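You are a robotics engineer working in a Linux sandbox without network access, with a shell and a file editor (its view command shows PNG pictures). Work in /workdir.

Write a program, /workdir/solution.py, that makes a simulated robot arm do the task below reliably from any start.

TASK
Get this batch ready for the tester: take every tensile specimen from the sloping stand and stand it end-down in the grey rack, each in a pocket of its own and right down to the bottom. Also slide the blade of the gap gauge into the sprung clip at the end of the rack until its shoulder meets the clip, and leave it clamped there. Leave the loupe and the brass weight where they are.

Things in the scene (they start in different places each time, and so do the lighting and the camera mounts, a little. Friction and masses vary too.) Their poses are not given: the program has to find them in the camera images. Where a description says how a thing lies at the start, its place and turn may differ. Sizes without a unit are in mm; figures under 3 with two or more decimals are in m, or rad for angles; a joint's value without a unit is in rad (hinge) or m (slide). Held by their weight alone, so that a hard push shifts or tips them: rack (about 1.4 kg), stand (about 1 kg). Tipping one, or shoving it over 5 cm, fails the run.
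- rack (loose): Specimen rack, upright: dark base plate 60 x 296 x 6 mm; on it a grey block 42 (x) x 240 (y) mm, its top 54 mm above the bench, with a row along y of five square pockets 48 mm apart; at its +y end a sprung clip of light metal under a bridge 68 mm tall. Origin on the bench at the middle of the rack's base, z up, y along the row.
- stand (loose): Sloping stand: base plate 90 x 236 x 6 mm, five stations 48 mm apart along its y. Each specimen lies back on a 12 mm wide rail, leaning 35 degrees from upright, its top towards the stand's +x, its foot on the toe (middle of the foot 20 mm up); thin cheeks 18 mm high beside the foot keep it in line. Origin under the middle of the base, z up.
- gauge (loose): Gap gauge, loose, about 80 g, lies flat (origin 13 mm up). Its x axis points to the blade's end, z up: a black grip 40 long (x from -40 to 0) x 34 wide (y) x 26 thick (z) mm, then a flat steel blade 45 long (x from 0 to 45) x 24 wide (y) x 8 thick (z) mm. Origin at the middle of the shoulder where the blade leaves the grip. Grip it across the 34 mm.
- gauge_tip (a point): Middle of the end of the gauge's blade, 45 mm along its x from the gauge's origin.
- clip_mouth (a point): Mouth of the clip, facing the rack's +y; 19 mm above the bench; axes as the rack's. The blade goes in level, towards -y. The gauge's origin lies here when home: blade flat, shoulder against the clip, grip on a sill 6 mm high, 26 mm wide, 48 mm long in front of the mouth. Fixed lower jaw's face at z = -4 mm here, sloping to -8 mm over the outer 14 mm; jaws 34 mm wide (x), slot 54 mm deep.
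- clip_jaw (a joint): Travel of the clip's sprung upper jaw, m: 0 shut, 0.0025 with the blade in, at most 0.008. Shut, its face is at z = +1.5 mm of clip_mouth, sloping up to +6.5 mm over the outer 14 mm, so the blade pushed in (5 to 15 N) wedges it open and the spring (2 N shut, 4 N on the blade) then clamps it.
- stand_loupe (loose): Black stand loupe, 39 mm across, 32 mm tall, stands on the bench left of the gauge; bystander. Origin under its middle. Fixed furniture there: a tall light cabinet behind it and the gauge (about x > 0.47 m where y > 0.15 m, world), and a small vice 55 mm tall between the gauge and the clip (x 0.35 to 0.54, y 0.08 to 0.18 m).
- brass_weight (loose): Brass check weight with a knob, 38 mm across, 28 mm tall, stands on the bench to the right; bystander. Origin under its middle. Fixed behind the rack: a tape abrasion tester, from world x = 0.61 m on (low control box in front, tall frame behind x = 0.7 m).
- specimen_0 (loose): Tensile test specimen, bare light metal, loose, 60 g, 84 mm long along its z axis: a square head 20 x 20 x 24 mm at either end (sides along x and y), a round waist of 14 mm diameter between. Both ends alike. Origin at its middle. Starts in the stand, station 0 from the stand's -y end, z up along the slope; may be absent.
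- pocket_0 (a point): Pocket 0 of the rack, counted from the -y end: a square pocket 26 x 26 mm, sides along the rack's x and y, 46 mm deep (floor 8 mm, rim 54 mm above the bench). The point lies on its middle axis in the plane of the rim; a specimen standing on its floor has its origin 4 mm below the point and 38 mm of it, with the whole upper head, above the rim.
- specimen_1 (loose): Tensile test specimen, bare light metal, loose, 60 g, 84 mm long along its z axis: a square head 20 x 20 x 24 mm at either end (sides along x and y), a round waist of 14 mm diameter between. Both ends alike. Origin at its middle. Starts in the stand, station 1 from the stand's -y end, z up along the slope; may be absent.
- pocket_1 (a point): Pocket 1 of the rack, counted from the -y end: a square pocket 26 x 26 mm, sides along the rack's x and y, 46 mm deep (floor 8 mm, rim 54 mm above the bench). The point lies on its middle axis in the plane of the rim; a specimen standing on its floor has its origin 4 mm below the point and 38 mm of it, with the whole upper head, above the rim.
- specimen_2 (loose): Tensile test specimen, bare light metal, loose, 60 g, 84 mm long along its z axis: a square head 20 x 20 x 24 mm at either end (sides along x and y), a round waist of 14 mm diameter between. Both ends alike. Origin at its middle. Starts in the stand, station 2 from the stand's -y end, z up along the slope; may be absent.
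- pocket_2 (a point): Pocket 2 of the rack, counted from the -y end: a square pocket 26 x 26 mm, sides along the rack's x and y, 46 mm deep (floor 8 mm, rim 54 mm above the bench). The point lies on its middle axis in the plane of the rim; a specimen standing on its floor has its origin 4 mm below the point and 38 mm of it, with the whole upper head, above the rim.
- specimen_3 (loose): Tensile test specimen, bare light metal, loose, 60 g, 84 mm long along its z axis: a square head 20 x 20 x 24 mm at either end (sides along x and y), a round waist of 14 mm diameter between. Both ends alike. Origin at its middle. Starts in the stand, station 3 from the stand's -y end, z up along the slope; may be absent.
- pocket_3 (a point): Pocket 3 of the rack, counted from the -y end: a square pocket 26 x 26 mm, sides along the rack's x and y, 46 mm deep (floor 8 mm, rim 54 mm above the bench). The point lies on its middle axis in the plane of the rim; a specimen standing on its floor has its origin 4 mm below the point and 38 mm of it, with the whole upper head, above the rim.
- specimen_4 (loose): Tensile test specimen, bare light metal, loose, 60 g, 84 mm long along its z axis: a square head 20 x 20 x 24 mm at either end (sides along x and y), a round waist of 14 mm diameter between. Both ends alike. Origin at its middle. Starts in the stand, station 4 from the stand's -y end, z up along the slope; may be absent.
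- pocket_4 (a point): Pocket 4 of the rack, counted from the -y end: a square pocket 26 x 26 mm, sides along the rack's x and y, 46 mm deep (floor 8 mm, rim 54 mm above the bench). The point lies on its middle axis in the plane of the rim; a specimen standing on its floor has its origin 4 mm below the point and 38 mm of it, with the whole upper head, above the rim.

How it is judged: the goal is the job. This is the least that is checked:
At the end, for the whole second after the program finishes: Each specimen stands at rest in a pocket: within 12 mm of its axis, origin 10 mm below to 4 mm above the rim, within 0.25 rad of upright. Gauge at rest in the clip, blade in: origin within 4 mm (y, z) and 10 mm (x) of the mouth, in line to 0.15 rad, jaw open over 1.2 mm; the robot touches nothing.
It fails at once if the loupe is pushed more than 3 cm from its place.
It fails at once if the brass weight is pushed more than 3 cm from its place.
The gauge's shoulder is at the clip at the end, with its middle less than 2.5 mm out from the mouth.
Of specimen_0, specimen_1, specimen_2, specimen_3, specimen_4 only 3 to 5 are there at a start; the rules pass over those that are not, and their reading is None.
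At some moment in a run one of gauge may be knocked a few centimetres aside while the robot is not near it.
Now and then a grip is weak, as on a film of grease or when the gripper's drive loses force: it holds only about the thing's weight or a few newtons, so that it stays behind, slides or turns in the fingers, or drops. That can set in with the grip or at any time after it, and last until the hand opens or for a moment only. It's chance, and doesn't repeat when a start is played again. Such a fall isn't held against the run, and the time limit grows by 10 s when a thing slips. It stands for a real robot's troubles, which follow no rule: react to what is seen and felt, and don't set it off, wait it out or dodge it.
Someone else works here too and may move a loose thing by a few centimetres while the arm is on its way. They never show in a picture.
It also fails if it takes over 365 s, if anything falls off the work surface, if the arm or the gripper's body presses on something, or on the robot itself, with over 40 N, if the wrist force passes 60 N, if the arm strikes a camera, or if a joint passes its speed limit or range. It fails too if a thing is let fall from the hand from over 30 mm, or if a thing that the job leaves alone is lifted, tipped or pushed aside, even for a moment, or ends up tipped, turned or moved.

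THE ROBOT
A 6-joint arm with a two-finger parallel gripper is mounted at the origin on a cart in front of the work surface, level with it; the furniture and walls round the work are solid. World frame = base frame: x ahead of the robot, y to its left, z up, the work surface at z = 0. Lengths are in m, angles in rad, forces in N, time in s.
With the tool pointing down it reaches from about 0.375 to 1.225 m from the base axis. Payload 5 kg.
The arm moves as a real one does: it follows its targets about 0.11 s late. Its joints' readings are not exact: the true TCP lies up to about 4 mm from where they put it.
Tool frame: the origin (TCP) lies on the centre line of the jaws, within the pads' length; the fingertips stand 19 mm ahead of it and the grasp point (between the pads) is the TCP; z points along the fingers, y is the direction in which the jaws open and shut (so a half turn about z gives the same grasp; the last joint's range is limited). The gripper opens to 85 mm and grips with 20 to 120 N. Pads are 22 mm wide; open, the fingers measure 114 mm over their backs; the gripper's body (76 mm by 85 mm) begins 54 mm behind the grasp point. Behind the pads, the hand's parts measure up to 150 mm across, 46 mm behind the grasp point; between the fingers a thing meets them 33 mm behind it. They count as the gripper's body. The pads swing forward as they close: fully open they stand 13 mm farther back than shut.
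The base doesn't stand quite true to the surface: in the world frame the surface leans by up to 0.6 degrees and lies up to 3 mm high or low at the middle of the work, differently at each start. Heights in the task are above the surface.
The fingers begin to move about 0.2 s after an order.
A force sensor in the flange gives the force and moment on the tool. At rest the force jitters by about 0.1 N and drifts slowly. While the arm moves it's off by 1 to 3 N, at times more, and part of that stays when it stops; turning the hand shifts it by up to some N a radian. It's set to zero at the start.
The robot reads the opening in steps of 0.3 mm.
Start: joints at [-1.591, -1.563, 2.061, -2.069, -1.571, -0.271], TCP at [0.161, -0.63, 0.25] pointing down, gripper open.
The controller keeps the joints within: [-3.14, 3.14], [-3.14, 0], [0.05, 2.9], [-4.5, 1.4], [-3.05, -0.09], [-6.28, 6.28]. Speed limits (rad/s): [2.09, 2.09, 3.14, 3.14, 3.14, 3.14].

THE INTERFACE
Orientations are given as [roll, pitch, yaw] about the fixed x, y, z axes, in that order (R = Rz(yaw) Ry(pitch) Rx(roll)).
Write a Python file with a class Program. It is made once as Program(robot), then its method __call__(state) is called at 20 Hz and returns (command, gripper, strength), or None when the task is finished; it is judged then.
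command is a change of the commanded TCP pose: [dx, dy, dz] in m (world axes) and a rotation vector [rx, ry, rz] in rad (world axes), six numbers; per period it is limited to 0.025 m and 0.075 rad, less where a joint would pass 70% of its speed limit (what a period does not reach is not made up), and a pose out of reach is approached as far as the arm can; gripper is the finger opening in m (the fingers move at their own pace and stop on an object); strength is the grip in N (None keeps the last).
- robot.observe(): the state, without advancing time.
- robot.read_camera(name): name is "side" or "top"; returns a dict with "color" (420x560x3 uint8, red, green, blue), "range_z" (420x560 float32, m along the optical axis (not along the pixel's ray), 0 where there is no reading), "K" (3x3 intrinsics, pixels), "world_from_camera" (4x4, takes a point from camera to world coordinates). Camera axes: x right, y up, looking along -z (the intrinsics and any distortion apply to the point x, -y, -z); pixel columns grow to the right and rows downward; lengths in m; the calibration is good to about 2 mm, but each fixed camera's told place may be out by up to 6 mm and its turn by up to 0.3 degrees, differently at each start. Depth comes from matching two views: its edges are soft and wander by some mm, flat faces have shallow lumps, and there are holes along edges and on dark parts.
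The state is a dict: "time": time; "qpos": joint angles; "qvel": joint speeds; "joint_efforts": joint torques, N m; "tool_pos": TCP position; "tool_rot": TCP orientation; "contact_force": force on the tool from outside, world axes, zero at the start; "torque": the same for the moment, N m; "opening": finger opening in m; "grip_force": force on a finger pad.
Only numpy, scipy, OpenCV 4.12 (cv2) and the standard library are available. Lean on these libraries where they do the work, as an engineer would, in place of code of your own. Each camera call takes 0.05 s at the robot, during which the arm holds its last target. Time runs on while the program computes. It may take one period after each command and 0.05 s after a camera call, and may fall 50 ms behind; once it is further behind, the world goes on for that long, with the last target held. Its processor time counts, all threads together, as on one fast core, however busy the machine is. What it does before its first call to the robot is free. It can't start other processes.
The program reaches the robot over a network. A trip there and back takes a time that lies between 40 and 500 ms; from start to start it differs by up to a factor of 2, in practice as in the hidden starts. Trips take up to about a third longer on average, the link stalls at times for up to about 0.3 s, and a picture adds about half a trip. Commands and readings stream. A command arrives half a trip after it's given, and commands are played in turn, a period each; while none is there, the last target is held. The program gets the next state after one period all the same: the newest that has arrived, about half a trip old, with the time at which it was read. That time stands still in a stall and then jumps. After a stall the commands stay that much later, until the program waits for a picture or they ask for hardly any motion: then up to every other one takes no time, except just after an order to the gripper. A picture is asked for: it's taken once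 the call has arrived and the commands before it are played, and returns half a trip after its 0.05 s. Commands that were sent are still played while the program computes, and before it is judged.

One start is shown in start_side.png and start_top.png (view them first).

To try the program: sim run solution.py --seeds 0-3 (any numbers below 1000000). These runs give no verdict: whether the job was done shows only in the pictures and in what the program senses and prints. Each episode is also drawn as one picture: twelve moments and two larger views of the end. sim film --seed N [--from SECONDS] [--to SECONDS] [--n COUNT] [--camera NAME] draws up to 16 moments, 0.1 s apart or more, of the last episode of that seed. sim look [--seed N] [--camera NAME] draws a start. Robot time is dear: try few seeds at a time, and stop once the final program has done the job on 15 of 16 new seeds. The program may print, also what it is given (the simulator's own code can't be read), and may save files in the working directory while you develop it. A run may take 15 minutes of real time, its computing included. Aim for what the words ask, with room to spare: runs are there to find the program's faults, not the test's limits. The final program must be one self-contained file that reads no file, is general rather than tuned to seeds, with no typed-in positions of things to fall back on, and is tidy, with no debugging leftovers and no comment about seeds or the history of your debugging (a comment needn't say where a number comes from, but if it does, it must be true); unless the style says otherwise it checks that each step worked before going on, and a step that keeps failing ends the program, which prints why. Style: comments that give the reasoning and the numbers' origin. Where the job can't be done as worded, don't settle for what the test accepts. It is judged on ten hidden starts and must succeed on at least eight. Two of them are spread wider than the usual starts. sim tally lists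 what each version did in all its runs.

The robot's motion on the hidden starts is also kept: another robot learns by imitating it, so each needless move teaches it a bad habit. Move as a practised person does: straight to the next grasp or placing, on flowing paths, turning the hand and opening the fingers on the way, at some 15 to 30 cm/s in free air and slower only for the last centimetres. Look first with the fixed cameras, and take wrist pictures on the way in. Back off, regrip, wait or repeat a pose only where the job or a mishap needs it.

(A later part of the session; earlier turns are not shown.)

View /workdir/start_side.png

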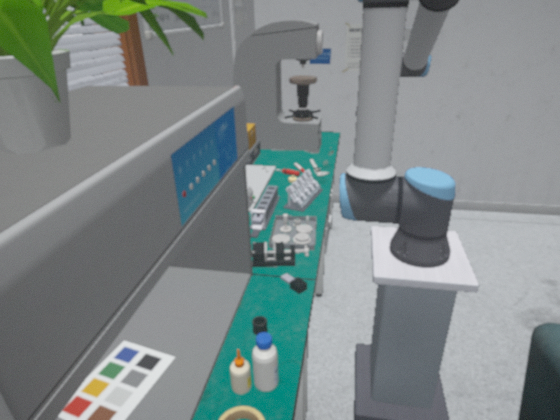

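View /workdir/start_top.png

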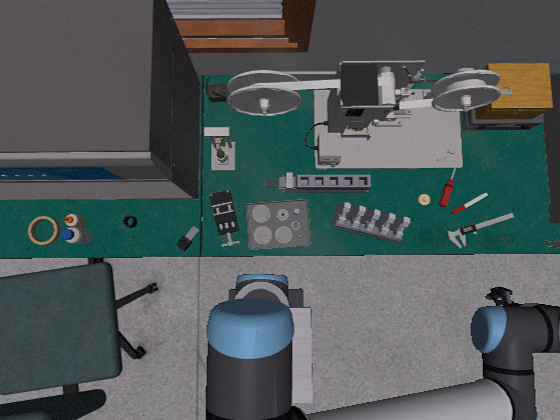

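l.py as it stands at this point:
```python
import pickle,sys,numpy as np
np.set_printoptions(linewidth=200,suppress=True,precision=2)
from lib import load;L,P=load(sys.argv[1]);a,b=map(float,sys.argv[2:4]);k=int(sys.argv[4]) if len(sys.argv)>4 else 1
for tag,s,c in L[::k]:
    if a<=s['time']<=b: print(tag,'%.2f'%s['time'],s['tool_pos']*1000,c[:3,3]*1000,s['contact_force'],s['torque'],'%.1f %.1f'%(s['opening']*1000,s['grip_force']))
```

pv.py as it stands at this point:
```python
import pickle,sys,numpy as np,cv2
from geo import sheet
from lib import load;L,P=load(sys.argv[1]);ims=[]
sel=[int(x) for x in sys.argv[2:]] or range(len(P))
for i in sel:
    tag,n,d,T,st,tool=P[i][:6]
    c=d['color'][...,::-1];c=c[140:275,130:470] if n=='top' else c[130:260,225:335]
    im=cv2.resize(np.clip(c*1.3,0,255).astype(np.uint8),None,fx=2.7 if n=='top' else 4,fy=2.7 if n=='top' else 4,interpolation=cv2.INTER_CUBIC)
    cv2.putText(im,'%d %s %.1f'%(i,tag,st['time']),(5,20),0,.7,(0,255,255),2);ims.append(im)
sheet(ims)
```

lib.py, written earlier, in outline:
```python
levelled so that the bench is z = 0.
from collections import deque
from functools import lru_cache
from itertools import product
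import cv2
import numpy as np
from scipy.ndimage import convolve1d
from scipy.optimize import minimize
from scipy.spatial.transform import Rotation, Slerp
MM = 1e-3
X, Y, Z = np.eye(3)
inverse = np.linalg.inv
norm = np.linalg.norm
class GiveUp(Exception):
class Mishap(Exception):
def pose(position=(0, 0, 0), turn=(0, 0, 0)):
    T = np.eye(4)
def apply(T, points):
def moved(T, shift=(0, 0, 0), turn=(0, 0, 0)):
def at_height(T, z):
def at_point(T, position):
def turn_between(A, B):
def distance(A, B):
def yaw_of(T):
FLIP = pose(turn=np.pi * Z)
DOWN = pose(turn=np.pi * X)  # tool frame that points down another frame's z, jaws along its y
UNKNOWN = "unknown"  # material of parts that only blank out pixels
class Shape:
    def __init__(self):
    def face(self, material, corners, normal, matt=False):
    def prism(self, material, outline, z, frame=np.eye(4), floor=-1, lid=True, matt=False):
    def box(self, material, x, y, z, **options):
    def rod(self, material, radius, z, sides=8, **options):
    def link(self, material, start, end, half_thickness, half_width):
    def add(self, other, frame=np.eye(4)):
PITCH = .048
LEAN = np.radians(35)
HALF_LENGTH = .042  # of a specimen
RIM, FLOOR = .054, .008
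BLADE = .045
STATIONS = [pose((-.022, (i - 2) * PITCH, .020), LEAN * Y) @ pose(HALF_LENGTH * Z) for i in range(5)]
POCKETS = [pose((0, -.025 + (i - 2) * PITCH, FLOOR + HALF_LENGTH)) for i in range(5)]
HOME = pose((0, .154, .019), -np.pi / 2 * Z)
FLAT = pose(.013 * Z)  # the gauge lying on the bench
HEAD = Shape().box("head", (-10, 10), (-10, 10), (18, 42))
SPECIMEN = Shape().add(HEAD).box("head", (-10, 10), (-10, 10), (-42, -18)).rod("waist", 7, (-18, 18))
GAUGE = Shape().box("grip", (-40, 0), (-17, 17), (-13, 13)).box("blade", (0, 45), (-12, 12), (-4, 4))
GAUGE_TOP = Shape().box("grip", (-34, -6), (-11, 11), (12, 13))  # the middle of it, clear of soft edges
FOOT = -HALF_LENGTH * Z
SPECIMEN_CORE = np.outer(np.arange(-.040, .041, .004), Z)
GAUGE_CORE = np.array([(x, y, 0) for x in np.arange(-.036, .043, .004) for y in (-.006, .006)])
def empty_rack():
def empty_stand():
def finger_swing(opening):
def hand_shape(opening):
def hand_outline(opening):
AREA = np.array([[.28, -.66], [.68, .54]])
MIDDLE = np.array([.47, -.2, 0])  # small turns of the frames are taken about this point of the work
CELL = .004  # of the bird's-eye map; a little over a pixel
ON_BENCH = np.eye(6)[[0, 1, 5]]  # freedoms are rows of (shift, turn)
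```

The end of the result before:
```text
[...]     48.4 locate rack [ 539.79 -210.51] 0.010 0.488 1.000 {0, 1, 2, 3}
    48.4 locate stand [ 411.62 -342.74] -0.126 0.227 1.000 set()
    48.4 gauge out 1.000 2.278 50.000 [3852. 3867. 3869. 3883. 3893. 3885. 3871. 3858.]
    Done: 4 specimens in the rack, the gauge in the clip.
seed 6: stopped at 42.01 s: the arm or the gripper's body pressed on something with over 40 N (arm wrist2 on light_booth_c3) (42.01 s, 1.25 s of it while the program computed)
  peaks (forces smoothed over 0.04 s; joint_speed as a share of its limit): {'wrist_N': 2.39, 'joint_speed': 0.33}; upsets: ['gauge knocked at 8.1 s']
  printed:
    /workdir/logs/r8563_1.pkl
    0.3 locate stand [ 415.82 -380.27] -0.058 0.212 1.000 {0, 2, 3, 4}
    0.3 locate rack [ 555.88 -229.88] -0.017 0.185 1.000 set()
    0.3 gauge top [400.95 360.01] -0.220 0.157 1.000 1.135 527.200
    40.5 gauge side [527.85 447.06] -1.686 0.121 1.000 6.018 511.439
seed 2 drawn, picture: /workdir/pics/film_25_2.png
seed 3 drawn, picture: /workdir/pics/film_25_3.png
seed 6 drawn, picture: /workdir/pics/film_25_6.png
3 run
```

```bash
cd /workdir; ls logs; tail -n 75 logs/r9305_1.txt; echo; tail -n 14 logs/r8563_1.txt; echo; grep -E "hang|depth score|touch" logs/r3245_1.txt logs/r8563_1.txt | cut -d: -f2; python3 l.py 9305_1 23.2 27 2 | cut -c1-150;  python3 pv.py 9305_1 8 9 10 11 12 13 17 18
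```

View /workdir/top.png

View /workdir/pics/film_25_6.png

```text
e0.pkl
e1.pkl
e2.pkl
r1016.pkl
r3245.pkl
r3245_1.pkl
r3245_1.txt
r8563_1.pkl
r8563_1.txt
r9305.pkl
r9305_1.pkl
r9305_1.txt
6.1 gripped 19.856 25.408
7.7 TAG inhand 25.299
8.2 hand side [-1.7  -0.91  1.79] 0.260 0.754
8.2    in_place [ 0.52  0.17 -0.14] 0.604 1.000
8.2    depth score 6.873 6.613 2.500 6
8.2    hang 239.434 (239.4, array([ 0.3, -0. , -0.5])) (240.2, array([-0. ,  0. , -0.6]))
8.2 TAG insert
11.5 TAG fetch 2
13.2 hand side [ 1.75  0.35 -0.27] 0.455 0.885
13.2    in_place [ 0.22 -0.04  0.12] 0.279 0.986
13.2    in_place [-0.42 -0.27  0.37] 0.552 0.984
14.1 TAG carry
14.7 gripped 19.584 25.465
16.3 TAG inhand 25.332
16.8 hand side [-1.29 -0.52  0.79] 0.289 0.757
16.8    in_place [-0.12 -0.16  0.28] 0.562 0.989
16.8    depth score 10.602 5.342 5.000 3
16.8    hang 147.926 (154.7, array([-4.5,  0.3,  0.6])) (154.1, array([-4.2,  0.3,  0.8]))
16.8 TAG insert
20.1 TAG fetch 4
21.8 hand side [ 1.24  0.32 -0.29] 0.381 0.786
21.8    in_place [0.27 0.01 0.04] 0.259 0.984
21.8    in_place [ 1.8  0.9 -1.1] 0.502 0.806
22.8 TAG carry
23.3 gripped 19.584 21.563
At 24 s: weak grip, gripping again
25.1 gripped 19.584 24.427
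26.7 TAG inhand 24.196
27.3 hand side [-0.69 -0.22  0.24] 0.219 0.778
27.3    in_place [-0.42 -0.51  0.88] 0.549 0.963
27.3    depth score 11.377 10.498 2.500 6
27.3    hang 264.801 (357.4, array([-13.8,   0.9, -18.4])) (382.0, array([-14.5,   1. , -23.4]))
At 27 s: the specimen's foot is 28 mm off in the hand
27.9 TAG inhand 24.196
28.4 hand side [-0.96 -0.27  0.25] 0.244 0.740
28.4    in_place [-0.93 -0.69  1.03] 0.506 0.991
28.4    depth score 10.441 -0.731 7.500 -21
28.4    hang 286.176 (366.7, array([-15.7,   1.1,  -3.2])) (337.8, array([-13.2,   0.9,   4.4]))
At 28 s: the specimen's foot is 16 mm off in the hand
29.0 TAG inhand 24.196
29.6    in_place [-0.43 -0.5   0.86] 0.553 0.998
29.6    depth score 7.846 -12.743 15.000 -15
29.6    hang 218.383 (373.7, array([-18. ,   1.2,  -1.8])) (276.3, array([-6.8,  0.5, 15. ]))
At 30 s: the specimen's foot is 18 mm off in the hand
30.1 TAG inhand 24.196
30.6    in_place [-0.51 -0.46  0.74] 0.570 0.999
30.6    depth score 5.331 -12.271 25.000 -18
30.6    hang 224.127 (373.2, array([-17.6,   1.2,   1.6])) (219.8, array([ 9.7, -0.7, 27.2]))
At 31 s: the specimen's foot is 18 mm off in the hand
31.2 TAG inhand 24.196
31.8    in_place [-0.1  -0.14  0.25] 0.622 1.000
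31.8    depth score 6.472 -14.016 35.000 -21
31.8    hang 224.976 (364.1, array([-19.2,   1.3,  -2.1])) (126.3, array([25.5, -1.7, 33.8]))
At 32 s: the specimen's foot is 19 mm off in the hand
32.3 TAG inhand 24.196
32.9    in_place [-0.35 -0.44  0.77] 0.576 1.000
32.9    depth score 8.155 -14.638 45.000 -21
32.9    hang 226.984 (365.0, array([-19.8,   1.3,  -1.7])) (110.3, array([65.8, -4.4, 52.1]))
At 33 s: the specimen's foot is 20 mm off in the hand
33.4 TAG inhand 24.196
34.0    in_place [-0.56 -0.46  0.72] 0.595 0.998
34.0    depth score 6.731 -14.646 55.000 -21
34.0    hang 236.296 (367.1, array([-20.4,   1.4,   0.2])) (190.1, array([76.7, -5.1, 69.1]))
At 34 s: the specimen's foot is 20 mm off in the hand
34.5 TAG inhand 24.196
35.1    in_place [-0.81 -0.59  0.88] 0.556 1.000
35.1    depth score 4.201 -13.664 -100.000 30
35.1    hang 233.288 (368.4, array([-20.4,   1.4,   0.3])) (6.8, array([-145.5,    9.7,  128. ]))
At 35 s: the specimen's foot is 20 mm off in the hand
35.7 TAG inhand 24.196
36.2    in_place [-0.23 -0.37  0.67] 0.537 0.993
36.2    depth score 6.362 -16.416 72.500 -15
36.2    hang 229.555 (354.4, array([-20. ,   1.3,   0.4])) (232.4, array([90. , -6. , 98.1]))
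At 36 s: the specimen's foot is 20 mm off in the hand
36.2 TAG lay

29.9    in_place [-0.78 -0.07 -0.21] 0.554 1.000
30.8 TAG carry
31.5 gripped 19.584 25.418
33.1 TAG inhand 25.262
33.7 hand side [-1.26 -0.47  0.46] 0.338 0.791
33.7    in_place [-1.16 -0.18 -0.15] 0.457 0.974
33.7    depth score 11.086 11.086 0.000 0
33.7    hang 87.184 (89.6, array([-2.6,  0. ,  1. ])) (89.6, array([-2.6,  0. ,  1. ]))
33.7 TAG insert
36.9 TAG gauge
40.5 hand side [ 1.63  2.14 -2.26] 0.345 0.738
40.5    in_place [ 1.22  7.6  -8.28] 0.351 0.922
40.5    find 14.322
40.5 gauge side [527.85 447.06] -1.686 0.121 1.000 6.018 511.439

7.7    depth score 2.273 1.333 0.000 -6
7.7    hang 124.585 (124.6, array([-1.7, -0. ,  0.5])) (124.5, array([-1.9, -0. ,  0.5]))
15.7    depth score 11.085 9.207 2.500 6
15.7    hang 112.983 (113.4, array([-1.7, -0. ,  2.4])) (113.7, array([-1.6, -0. ,  2.4]))
23.7    depth score 9.955 9.492 -2.500 -3
23.7    hang 107.516 (107.8, array([ 0.6,  0. , -0.7])) (108.0, array([ 0.3,  0. , -0.7]))
31.7    depth score 10.662 10.573 0.000 -3
31.7    hang 121.105 (124.0, array([ 1.6,  0. , -0.1])) (124.1, array([ 1.5,  0. , -0.2]))
42.2    depth score 18.255 14.769 -27.500 12
43.9 TAG touch True -0.074 39.997
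7.9    depth score 6.117 5.839 2.500 3
7.9    hang 66.386 (74.0, array([-5.8,  0.1, -0.8])) (76.3, array([-5.2,  0.1, -0.2]))
16.5    depth score 10.961 9.048 2.500 -3
16.5    hang 71.668 (78.6, array([-4. ,  0.1,  1. ])) (81.2, array([-4.1,  0.1,  1.1]))
25.1    depth score 10.502 8.466 2.500 0
25.1    hang 81.366 (86.5, array([-3.3,  0.1,  0.4])) (86.5, array([-3.5,  0.1,  0.5]))
33.7    depth score 11.086 11.086 0.000 0
33.7    hang 87.184 (89.6, array([-2.6,  0. ,  1. ])) (89.6, array([-2.6,  0. ,  1. ]))
carry 23.26 [ 453.9 -233.1   77.4] [ 453.9 -233.1   77.4] [-0.2  2.6 -0.6] [-0.2 -1.1 -0. ] 26.9 0.0
carry 23.36 [ 453.9 -233.1   77.4] [ 454.4 -233.2   78.1] [ 0.2  2.6 -0.4] [-0.3 -1.1  0. ] 19.6 25.6
carry 23.45 [ 453.9 -233.1   77.4] [ 457.  -233.7   81.8] [-0.   2.4 -0.5] [-0.3 -1.1  0. ] 19.6 25.6
carry 23.56 [ 454.  -233.2   77.4] [ 459.1 -234.    84.9] [ 0.1  2.1 -0.8] [-0.3 -1.2  0. ] 19.9 10.8
carry 23.66 [ 454.  -233.1   77.5] [ 459.1 -234.    84.9] [-0.4  2.6 -1.4] [-0.2 -1.2 -0. ] 19.9 7.4
carry 23.76 [ 454.8 -233.1   78.7] [ 459.1 -234.    84.9] [-0.6  3.2 -1.7] [-0.2 -1.2 -0. ] 19.9 7.3
carry 23.86 [ 457.3 -233.6   82.3] [ 459.1 -234.    84.9] [ 0.4  2.4 -0.9] [-0.2 -1.2 -0. ] 19.9 7.3
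carry 23.95 [ 458.8 -234.1   84.4] [ 459.1 -234.    84.9] [-0.7  2.7 -1.3] [-0.2 -1.1 -0. ] 19.9 7.3
carry 24.05 [ 459.1 -234.1   84.8] [ 459.  -234.    84.8] [ 0.   2.7 -1.3] [-0.2 -1.2 -0. ] 25.8 0.0
carry 24.12 [ 459.1 -234.1   84.9] [ 457.7 -233.8   82.9] [ 0.4  2.9 -1. ] [-0.2 -1.1 -0. ] 33.7 0.0
carry 24.24 [ 459.1 -234.1   84.9] [ 455.4 -233.4   79.4] [-0.1  3.  -1.3] [-0.2 -1.2 -0. ] 34.0 0.0
carry 24.35 [ 459.1 -234.1   84.9] [ 454.  -233.1   77.5] [-0.3  2.5 -1. ] [-0.2 -1.1  0. ] 34.0 0.0
carry 24.44 [ 458.9 -234.1   84.7] [ 453.9 -233.1   77.4] [ 0.1  2.7 -1.3] [-0.2 -1.1 -0. ] 34.0 0.0
carry 24.55 [ 457.9 -233.9   83.1] [ 453.9 -233.1   77.4] [ 0.7  2.4 -0.4] [-0.2 -1.1  0. ] 34.0 0.0
carry 24.66 [ 455.7 -233.4   80. ] [ 453.9 -233.1   77.4] [ 0.3  2.2 -0.7] [-0.2 -1.1  0. ] 34.0 0.0
carry 24.73 [ 454.5 -233.2   78.3] [ 453.9 -233.1   77.4] [ 0.   1.9 -1.8] [-0.2 -1.1 -0. ] 34.0 0.0
carry 24.84 [ 454.  -233.1   77.5] [ 453.9 -233.1   77.4] [-0.1  2.7 -0.9] [-0.2 -1.2 -0. ] 34.0 0.0
carry 24.94 [ 453.9 -233.1   77.4] [ 453.9 -233.1   77.4] [ 0.3  2.5 -0.8] [-0.2 -1.1 -0. ] 34.0 0.0
carry 25.05 [ 453.9 -233.1   77.4] [ 453.9 -233.1   77.4] [ 0.1  2.1 -0.7] [-0.2 -1.1 -0. ] 23.1 0.0
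carry 25.15 [ 453.9 -233.1   77.4] [ 454.4 -233.2   78.1] [-0.   2.7 -0.1] [-0.2 -1.  -0. ] 19.6 24.4
carry 25.25 [ 453.9 -233.1   77.4] [ 457.  -233.7   81.8] [-0.2  2.4 -0. ] [-0.2 -1.  -0. ] 19.6 24.4
carry 25.34 [ 453.9 -233.1   77.4] [ 461.6 -234.5   88.6] [0.1 2.2 0.1] [-0.2 -1.  -0. ] 19.6 24.4
carry 25.46 [ 454.  -233.1   77.4] [ 468.4 -235.8   98.4] [-0.1  2.3 -1.2] [-0.2 -1.2 -0. ] 19.6 24.2
carry 25.55 [ 454.4 -233.1   78.2] [ 479.2 -237.8  114.1] [-0.6  2.2 -1.7] [-0.2 -1.3 -0. ] 19.6 24.2
carry 25.65 [ 456.5 -233.5   81.3] [ 493.3 -240.4  134.5] [-0.6  3.  -2. ] [-0.2 -1.3 -0. ] 19.6 24.2
carry 25.76 [ 461.2 -234.4   88. ] [ 507.8 -243.2  155.5] [ 0.7  1.9 -2.2] [-0.2 -1.3 -0. ] 19.6 24.2
carry 25.85 [ 467.2 -235.4   96.7] [ 520.4 -248.7  172.1] [-1.   2.5 -2.8] [-0.2 -1.3 -0. ] 19.6 24.2
carry 25.95 [ 477.2 -237.3  111.2] [ 528.8 -259.5  179.1] [-1.8  2.9 -3. ] [-0.2 -1.1 -0. ] 19.6 24.2
carry 26.05 [ 490.4 -239.8  130.3] [ 534.6 -273.9  180.1] [-2.7  4.1 -1.7] [-0.2 -0.8 -0. ] 19.6 24.2
carry 26.14 [ 503.6 -242.7  149.1] [ 540.  -288.7  180.3] [-1.1  3.6 -2.6] [-0.2 -1.3 -0. ] 19.6 24.2
carry 26.26 [ 518.7 -249.   168.7] [ 545.4 -303.5  180.5] [-0.   2.7 -1.2] [-0.1 -1.3 -0.1] 19.6 24.3
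carry 26.35 [ 527.1 -258.   176.6] [ 550.7 -318.2  180.6] [ 1.2  3.7 -1.4] [-0.1 -1.2 -0.1] 19.6 24.3
carry 26.44 [ 533.1 -270.   179.1] [ 555.3 -330.6  180.8] [ 1.1  3.  -0.5] [-0.2 -1.  -0. ] 19.6 24.2
carry 26.54 [ 538.6 -284.3  179.7] [ 557.5 -336.8  180.9] [-0.3  2.2 -1.5] [-0.1 -0.8 -0. ] 19.6 24.2
carry 26.64 [ 544. -299.  180.] [ 557.9 -337.8  180.9] [ 0.8  2.9 -0.8] [-0.1 -0.6 -0. ] 19.6 24.2
inhand 26.75 [ 549.7 -314.9  180.2] [ 557.9 -337.8  180.9] [-0.3  2.3 -0. ] [-0.1 -0.3 -0. ] 19.6 24.2
inhand 26.85 [ 554.1 -327.3  180.4] [ 557.8 -337.8  180.9] [-0.8  1.6 -0.7] [-0.2 -0.1 -0. ] 19.6 24.2
Traceback (most recent call last):
  File "/workdir/pv.py", line 6, in <module>
    tag,n,d,T,st,tool=P[i][:6]
                      ~^^^
IndexError: list index out of range
```

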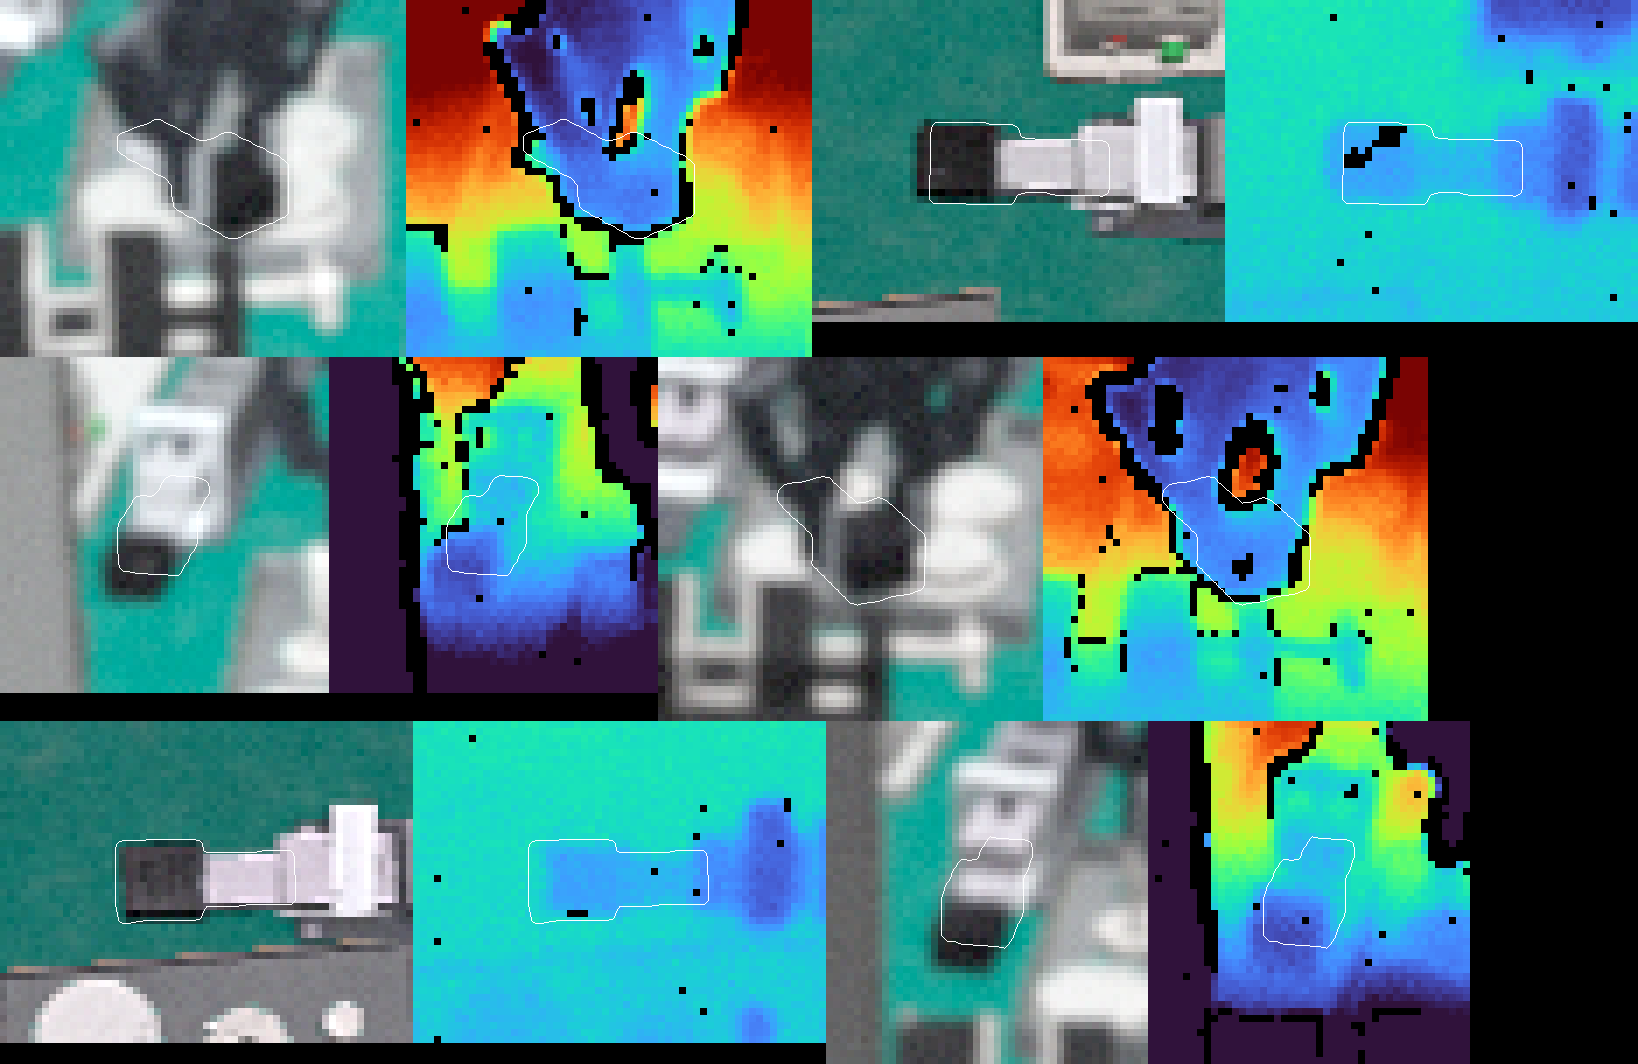

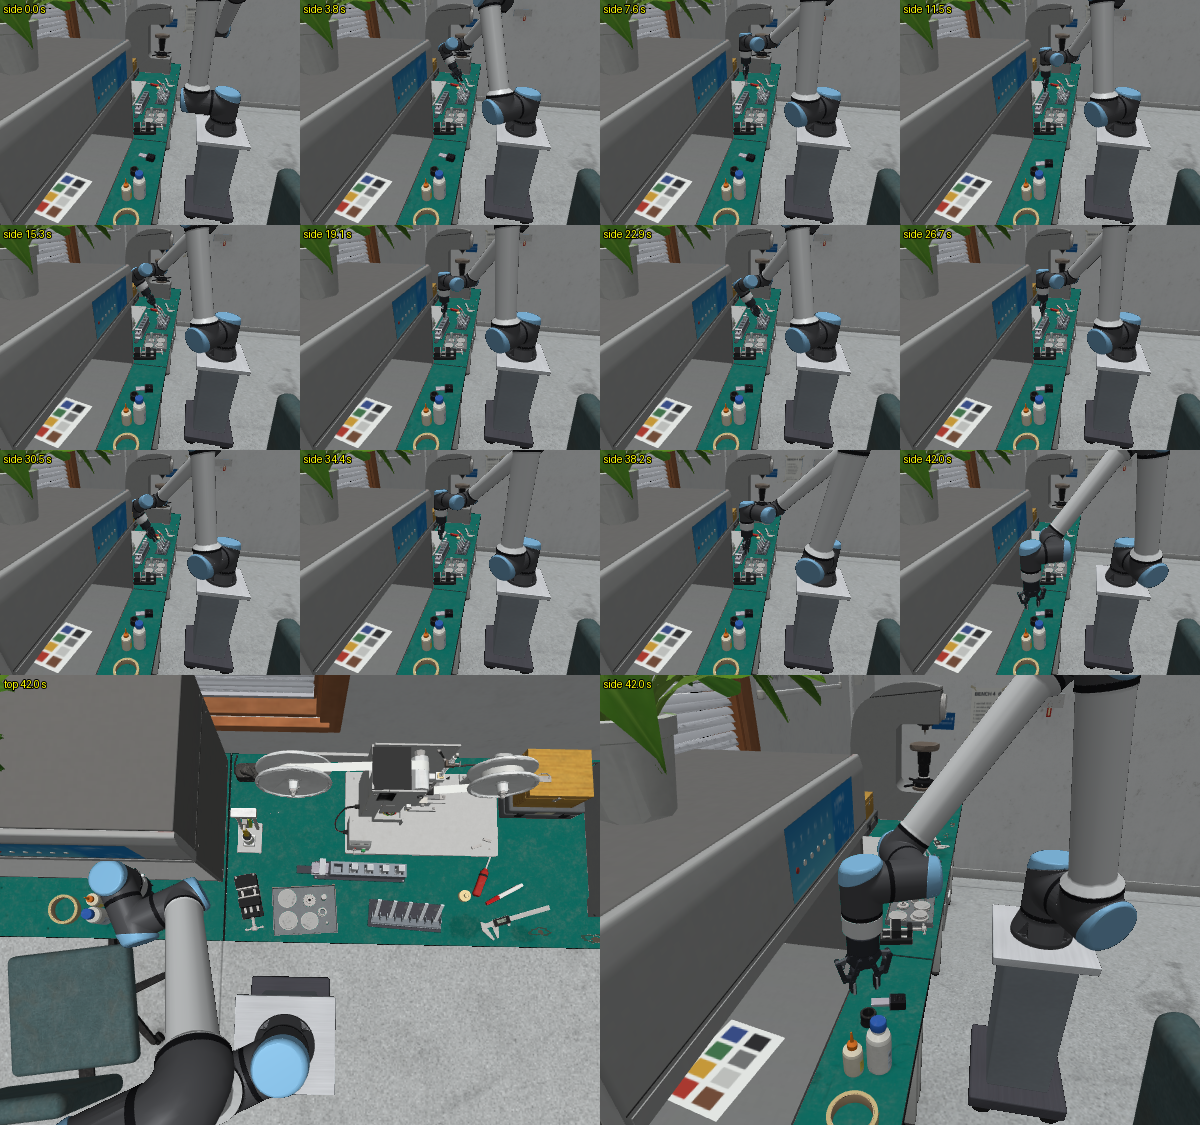

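```bash
cd /workdir; cat > a6.py <<'E'
from lib import *
import lib
lib.note=lambda *a:None
MATT=Shape().box("head", (-10, 10), (-10, 10), (18, 42),matt=True).box("head", (-10, 10), (-10, 10), (-42, -18),matt=True).rod("head", 7, (-18, 18),matt=True)
rng=np.random.default_rng(0);res={};ims=[]
for f in('9305_1','3245_1','8563_1','1016'):
    L,P=load(f);first=Picture('side',P[1][2]);n=0;last=None
    for r in P[2:]:
        if r[1]!='side': continue
        p=pic(r)
        if r[4]['opening']>.03:
            if r[5][2,2]>-.9:
                d=Drawing(p,hand_shape(.034),r[5]);m=np.zeros((420,560),bool);m[d.window]=grown(d.solid>0,4);m[:d.window[0].start+20]=True
                last=Picture('side',r[2]);last.color[m]=first.color[m]
            continue
        if r[4]['opening']<.018 or last is None: continue
        tool=r[5];held=inverse(SPECIMEN_GRIP);h=Drawing(p,hand_shape(.02),tool);p.blanked[h.window]=grown(h.solid>.3,1)
        fr=np.array([np.r_[-Z,0,0,0],np.r_[0,0,0,tool[:3,1]]]);out=[]
        for nm,sh in(('faces',SPECIMEN),('matt',MATT)):
            for bn,b in(('first',first),('last',last)):
                m=refine(p,Shape().add(sh,held),tool,fr,(1,0),b);d=(apply(m.T@held,FOOT)-apply(tool@held,FOOT))*1e3
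                res.setdefault((nm,bn),[]).append(d[[0,2]]);out+=[d[[0,2]],round(float(m.gain-Match(p,sh,tool@held,backdrop=b).gain))]
        g=hang_by_depth(p,tool,held,SPECIMEN_CORE)[0];d=(apply(tool@g,FOOT)-apply(tool@held,FOOT))*1e3;res.setdefault('depth',[]).append(d[[0,2]])
        print(f,*out,d[[0,2]]);ims.append(show(Match(p,SPECIMEN,tool@held,backdrop=last),5));last=None
for k,v in res.items(): print(k,np.mean(v,0),np.std(v,0))
sheet(ims)
E
python3 a6.py; python3 l.py 3245_1 42.6 44.8 2 | cut -c1-120; python3 l.py 3245_1 7.7 11 2 | cut -c1-120
```

View /workdir/top.png

```text
9305_1 [-1.6  0.9] 2 [-1.6  1.1] 3 [-0.6  2.3] 9 [-0.5  2.3] 10 [ 0. -6.]
9305_1 [-13.8 -26.9] 99 [-12.9 -10.9] 15 [ -9.7 -14.2] 52 [-3.1  0. ] 13 [ 3.5 -5.9]
9305_1 [-15.9 -15.8] 85 [-15.9 -15.8] 85 [-15.9 -21.9] 104 [-15.9 -21.9] 104 [ 3.4 -2.9]
3245_1 [-2.6  0.3] -1 [-1.6  0.2] -1 [-3.1  1.2] 11 [-3.2  1.4] 12 [0. 6.]
3245_1 [-8.2 -9.7] 26 [-2.3  2.1] 4 [-9.6 -8.9] 39 [-3.8  2.7] 12 [ 3.5 -5.9]
3245_1 [-9.2  1. ] 25 [-0.8 -0.5] 0 [-9.7  0.3] 24 [-2.3  1. ] 4 [-3.1  3.1]
3245_1 [-5.6  1.3] 9 [ 0.8 -0.4] 1 [-7.5  5.1] 7 [-1.   0.5] 0 [0. 0.]
8563_1 [-6.6  0.1] 15 [-6.9  0.6] 16 [-5.4  0.8] 15 [-5.4  1. ] 15 [ 0. -3.]
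8563_1 [-13.9 -14.4] 88 [-5.   1.5] 13 [-14.2 -16.8] 112 [-7.1 -1. ] 30 [3.1 3.1]
8563_1 [-15.2  -1.3] 58 [-3.5 -0.1] 6 [-20.4  -6.1] 62 [-4.8 -0.2] 15 [3.2 0.1]
8563_1 [-10.1   0.5] 29 [-3.9  1.7] 8 [-7.1  0.3] 24 [-4.2  1. ] 16 [-3.2  0.1]
1016 [-7.2  1.4] 20 [-7.3  1.3] 19 [-6.2  1. ] 31 [-6.1  0.9] 30 [0. 0.]
1016 [-1.7  1.7] 9 [-1.6  1.8] 10 [-1.7 -1. ] 8 [-1.8 -0.9] 8 [0. 0.]
1016 [-4.  -8.2] 18 [-1.5  2.3] 4 [-1.8 -3.9] 9 [-1.6 -2.3] 5 [ 3.4 -2.9]
('faces', 'first') [-8.3 -4.9] [4.8 8.5]
('faces', 'last') [-4.6 -1.1] [4.6 5.2]
('matt', 'first') [-8.1 -4.4] [5.5 7.8]
('matt', 'last') [-4.3 -1.1] [3.7 5.9]
depth [ 1. -1.] [2.3 3.5]
ingauge 42.62 [535.2  29.2  83.8] [535.3  29.2  48.9] [-1.  0.  0.] [0. 0. 0.] 33.2 40.0
ingauge 42.71 [535.3  29.2  77. ] [535.4  29.2  37.8] [ 0.1 -1.2 -0.1] [ 0. -0.  0.] 33.2 40.0
ingauge 42.83 [535.3  29.2  64.1] [535.4  29.2  31.1] [ 1.  -1.5 -0.4] [-0.  0.  0.] 33.2 40.0
ingauge 42.92 [535.3  29.2  51.6] [535.5  29.2  27.6] [1.1 0.8 0.1] [-0.  0. -0.] 33.2 40.0
ingauge 43.02 [535.3  29.2  41.2] [535.5  29.2  25.6] [-0.5 -0.8 -1. ] [-0.  0.  0.] 33.2 40.0
ingauge 43.12 [535.2  29.3  32.8] [535.5  29.2  24.9] [ 0.7 -0.2 -1.2] [-0.  0.  0.] 33.2 40.0
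ingauge 43.22 [535.3  29.3  28.8] [535.5  29.2  23.3] [ 0.4 -0.8 -0.1] [-0.  0.  0.] 33.2 40.0
ingauge 43.33 [535.3  29.3  26.1] [535.5  29.2  22.5] [ 0.3 -0.6 -1. ] [-0.  0.  0.] 33.2 40.0
ingauge 43.41 [535.4  29.3  25.1] [535.5  29.2  22.5] [ 0.  -1.1 -0.9] [-0.  0.  0.] 33.2 40.0
ingauge 43.52 [535.5  29.2  23.9] [535.5  29.2  21.6] [ 0.4 -0.4 -0.6] [-0.  0. -0.] 33.2 40.0
ingauge 43.62 [535.4  29.3  22.7] [535.5  29.2  20.4] [ 0.5 -0.4 -0.7] [-0.  0.  0.] 33.2 40.0
ingauge 43.73 [535.4  29.3  22.5] [535.5  29.2  20.2] [-0.2 -0.2 -0.5] [-0.  0.  0.] 33.2 40.0
ingauge 43.82 [535.5  29.2  21.9] [535.5  29.2  19.6] [ 0.1 -0.6 -1.1] [-0.  0.  0.] 33.2 40.0
touch 43.92 [535.4  29.3  20.7] [535.5  29.2  19. ] [-1.  -0.8  5.8] [-0.1  0.4  0. ] 33.2 41.0
touch 44.02 [535.9  29.1  20.6] [535.5  29.1  19.8] [-4.2  1.  17.5] [ 0.4  1.5 -0. ] 33.2 42.3
touch 44.12 [536.3  29.   20.5] [535.5  28.9  22. ] [-8.7  2.1 35.3] [ 0.7  2.9 -0. ] 33.2 44.6
touch 44.23 [536.9  28.9  20.5] [535.5  28.6  24.8] [-10.3   3.4  42.7] [ 1.   3.3 -0. ] 33.2 45.6
touch 44.33 [536.7  28.9  20.7] [535.5  28.3  27. ] [ 2.  -0.4  6.9] [-0.  -0.4  0. ] 33.2 41.0
touch 44.42 [535.6  28.9  21.5] [535.5  28.2  27.9] [ 0.3 -0.2 -1.2] [ 0.   0.1 -0. ] 33.2 40.1
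touch 44.52 [535.4  28.7  23.8] [535.5  28.2  27.9] [-0. -0. -2.] [0. 0. 0.] 33.2 40.1
touch 44.62 [535.4  28.4  26.3] [535.5  26.6  27.9] [ 0.8  0.4 -1.6] [0. 0. 0.] 33.2 40.1
touch 44.72 [535.5  28.3  27.5] [535.6  18.6  27.9] [ 0.4 -0.2 -1.6] [ 0.  0. -0.] 33.2 40.1
insert 7.78 [ 539.4 -319.8  181.3] [ 539.5 -319.8  180.1] [-2.4 -0.5 -1.2] [ 0.   0.1 -0. ] 19.6 25.5
insert 7.88 [ 539.4 -319.8  181.3] [ 539.8 -319.8  173.6] [-2.7 -0.5 -0.7] [-0.   0.1 -0. ] 19.6 25.5
insert 7.97 [ 539.4 -319.8  181.3] [ 540.1 -319.8  161.9] [-2.7 -0.  -1.4] [ 0.   0.1 -0. ] 19.6 25.5
insert 8.07 [ 539.5 -319.9  180.4] [ 540.4 -319.9  149. ] [-2.4 -0.3 -0.2] [ 0.   0.1 -0. ] 19.6 25.5
insert 8.18 [ 539.9 -320.   175.2] [ 540.5 -319.9  137.7] [-2.4 -0.7 -0.2] [ 0.   0.1 -0. ] 19.6 25.5
insert 8.28 [ 540.2 -320.   165.1] [ 540.6 -319.9  130.6] [-3.7  1.1  0.4] [ 0.   0.1 -0. ] 19.6 25.5
insert 8.38 [ 540.4 -319.9  151.7] [ 540.6 -319.9  127.5] [-3.2 -0.7  0.9] [0.  0.1 0. ] 19.6 25.5
insert 8.47 [ 540.4 -319.8  142. ] [ 540.6 -319.9  126.3] [-2.3 -0.  -0.5] [ 0.   0.1 -0. ] 19.6 25.5
insert 8.57 [ 540.4 -319.7  132.9] [ 540.6 -319.9  126.1] [-1.8  0.  -1.1] [ 0.   0.1 -0. ] 19.6 25.5
insert 8.68 [ 540.5 -319.8  128.5] [ 540.6 -319.9  123.8] [-2.5  0.4 -0.7] [ 0.   0.1 -0. ] 19.6 25.5
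insert 8.78 [ 540.5 -319.8  126.6] [ 540.6 -319.9  123.8] [-2.9  0.5 -0.5] [ 0.   0.1 -0. ] 19.6 25.5
insert 8.88 [ 540.6 -319.8  125.9] [ 540.6 -319.9  123.6] [-2.9 -0.2 -0.2] [0.  0.1 0. ] 19.6 25.5
insert 8.98 [ 540.6 -319.8  124.3] [ 540.7 -319.9  122. ] [-1.9 -0.1 -0.8] [ 0.   0.1 -0. ] 19.6 25.5
insert 9.07 [ 540.6 -319.8  123.8] [ 540.7 -319.9  121.5] [-2.4  0.5 -0.7] [ 0.   0.1 -0. ] 19.6 25.5
insert 9.17 [ 540.6 -319.9  123.6] [ 540.7 -319.9  121.3] [-2.5  0.3 -0.2] [ 0.   0.1 -0. ] 19.6 25.5
insert 9.28 [ 540.6 -319.9  122.4] [ 540.7 -319.9  120.6] [-2.7 -0.1 -0.5] [ 0.   0.1 -0. ] 19.6 25.5
insert 9.38 [ 540.6 -319.8  121.6] [ 540.7 -319.9  118.2] [-2.8  0.1 -0.9] [ 0.   0.1 -0. ] 19.6 25.5
insert 9.47 [ 540.6 -319.8  121.3] [ 540.8 -319.9  111.6] [-2.8 -0.2 -0.4] [0.  0.1 0. ] 19.6 25.5
insert 9.58 [ 540.7 -319.9  120.6] [ 540.8 -319.9  102.7] [-2.5  0.1 -0.3] [ 0.   0.1 -0. ] 19.6 25.5
insert 9.68 [ 540.8 -319.9  118.6] [ 540.9 -319.9   93.9] [-2.8 -0.1  0.3] [ 0.   0.1 -0. ] 19.6 25.5
insert 9.78 [ 540.8 -320.   113.3] [ 541.  -319.9   86.8] [-3.   0.3  0.1] [ 0.   0.1 -0. ] 19.6 25.5
insert 9.88 [ 540.9 -319.9  105.2] [ 541.  -319.9   82.6] [-2.  -0.5  0.3] [ 0.   0.1 -0. ] 19.6 25.5
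insert 9.97 [ 540.9 -319.9   97.2] [ 541.  -319.9   80.6] [-2.6 -0.1 -1.5] [ 0.   0.1 -0. ] 19.6 25.5
insert 10.08 [ 540.9 -319.8   89. ] [ 541.1 -319.9   80.1] [-2.5  0.5 -1.6] [ 0.   0.1 -0. ] 19.6 25.5
insert 10.18 [ 540.9 -319.8   84.2] [ 541.1 -319.9   80.1] [-3.   0.1 -0.8] [ 0.   0.1 -0. ] 19.6 25.5
insert 10.28 [ 540.9 -319.8   81.3] [ 541.1 -319.9   80.1] [-2.8 -0.6 -0.4] [-0.   0.1 -0. ] 19.6 25.5
insert 10.38 [ 541.  -319.9   80.3] [ 541.1 -319.9   80.1] [-2.8 -0.1 -0.8] [ 0.   0.1 -0. ] 19.6 25.5
insert 10.47 [ 541.  -319.9   80. ] [ 541.1 -319.9   80.1] [-3.2 -0.2 -0.9] [ 0.   0.1 -0. ] 19.6 25.5
insert 10.57 [ 541.  -319.9   80. ] [ 541.1 -319.9   80.1] [-3.1  0.3 -0.2] [ 0.   0.1 -0. ] 20.9 0.0
fetch 10.68 [ 541.  -319.9   80.1] [ 541.  -319.9   82.6] [-2.9  0.1 -0. ] [ 0.   0.1 -0. ] 33.7 0.0
fetch 10.78 [ 541.  -319.9   80.1] [ 540.7 -320.    95.3] [-2.9  0.  -0.1] [ 0.   0.1 -0. ] 34.0 0.0
fetch 10.88 [ 541.  -319.9   80.1] [ 537.7 -322.3  113.1] [-2.8 -0.1 -0.4] [ 0.   0.1 -0. ] 34.0 0.0
fetch 10.97 [ 540.9 -319.8   81.9] [ 528.5 -329.4  121.5] [-2.3 -0.1 -1.6] [0.  0.1 0. ] 34.0 0.0
```

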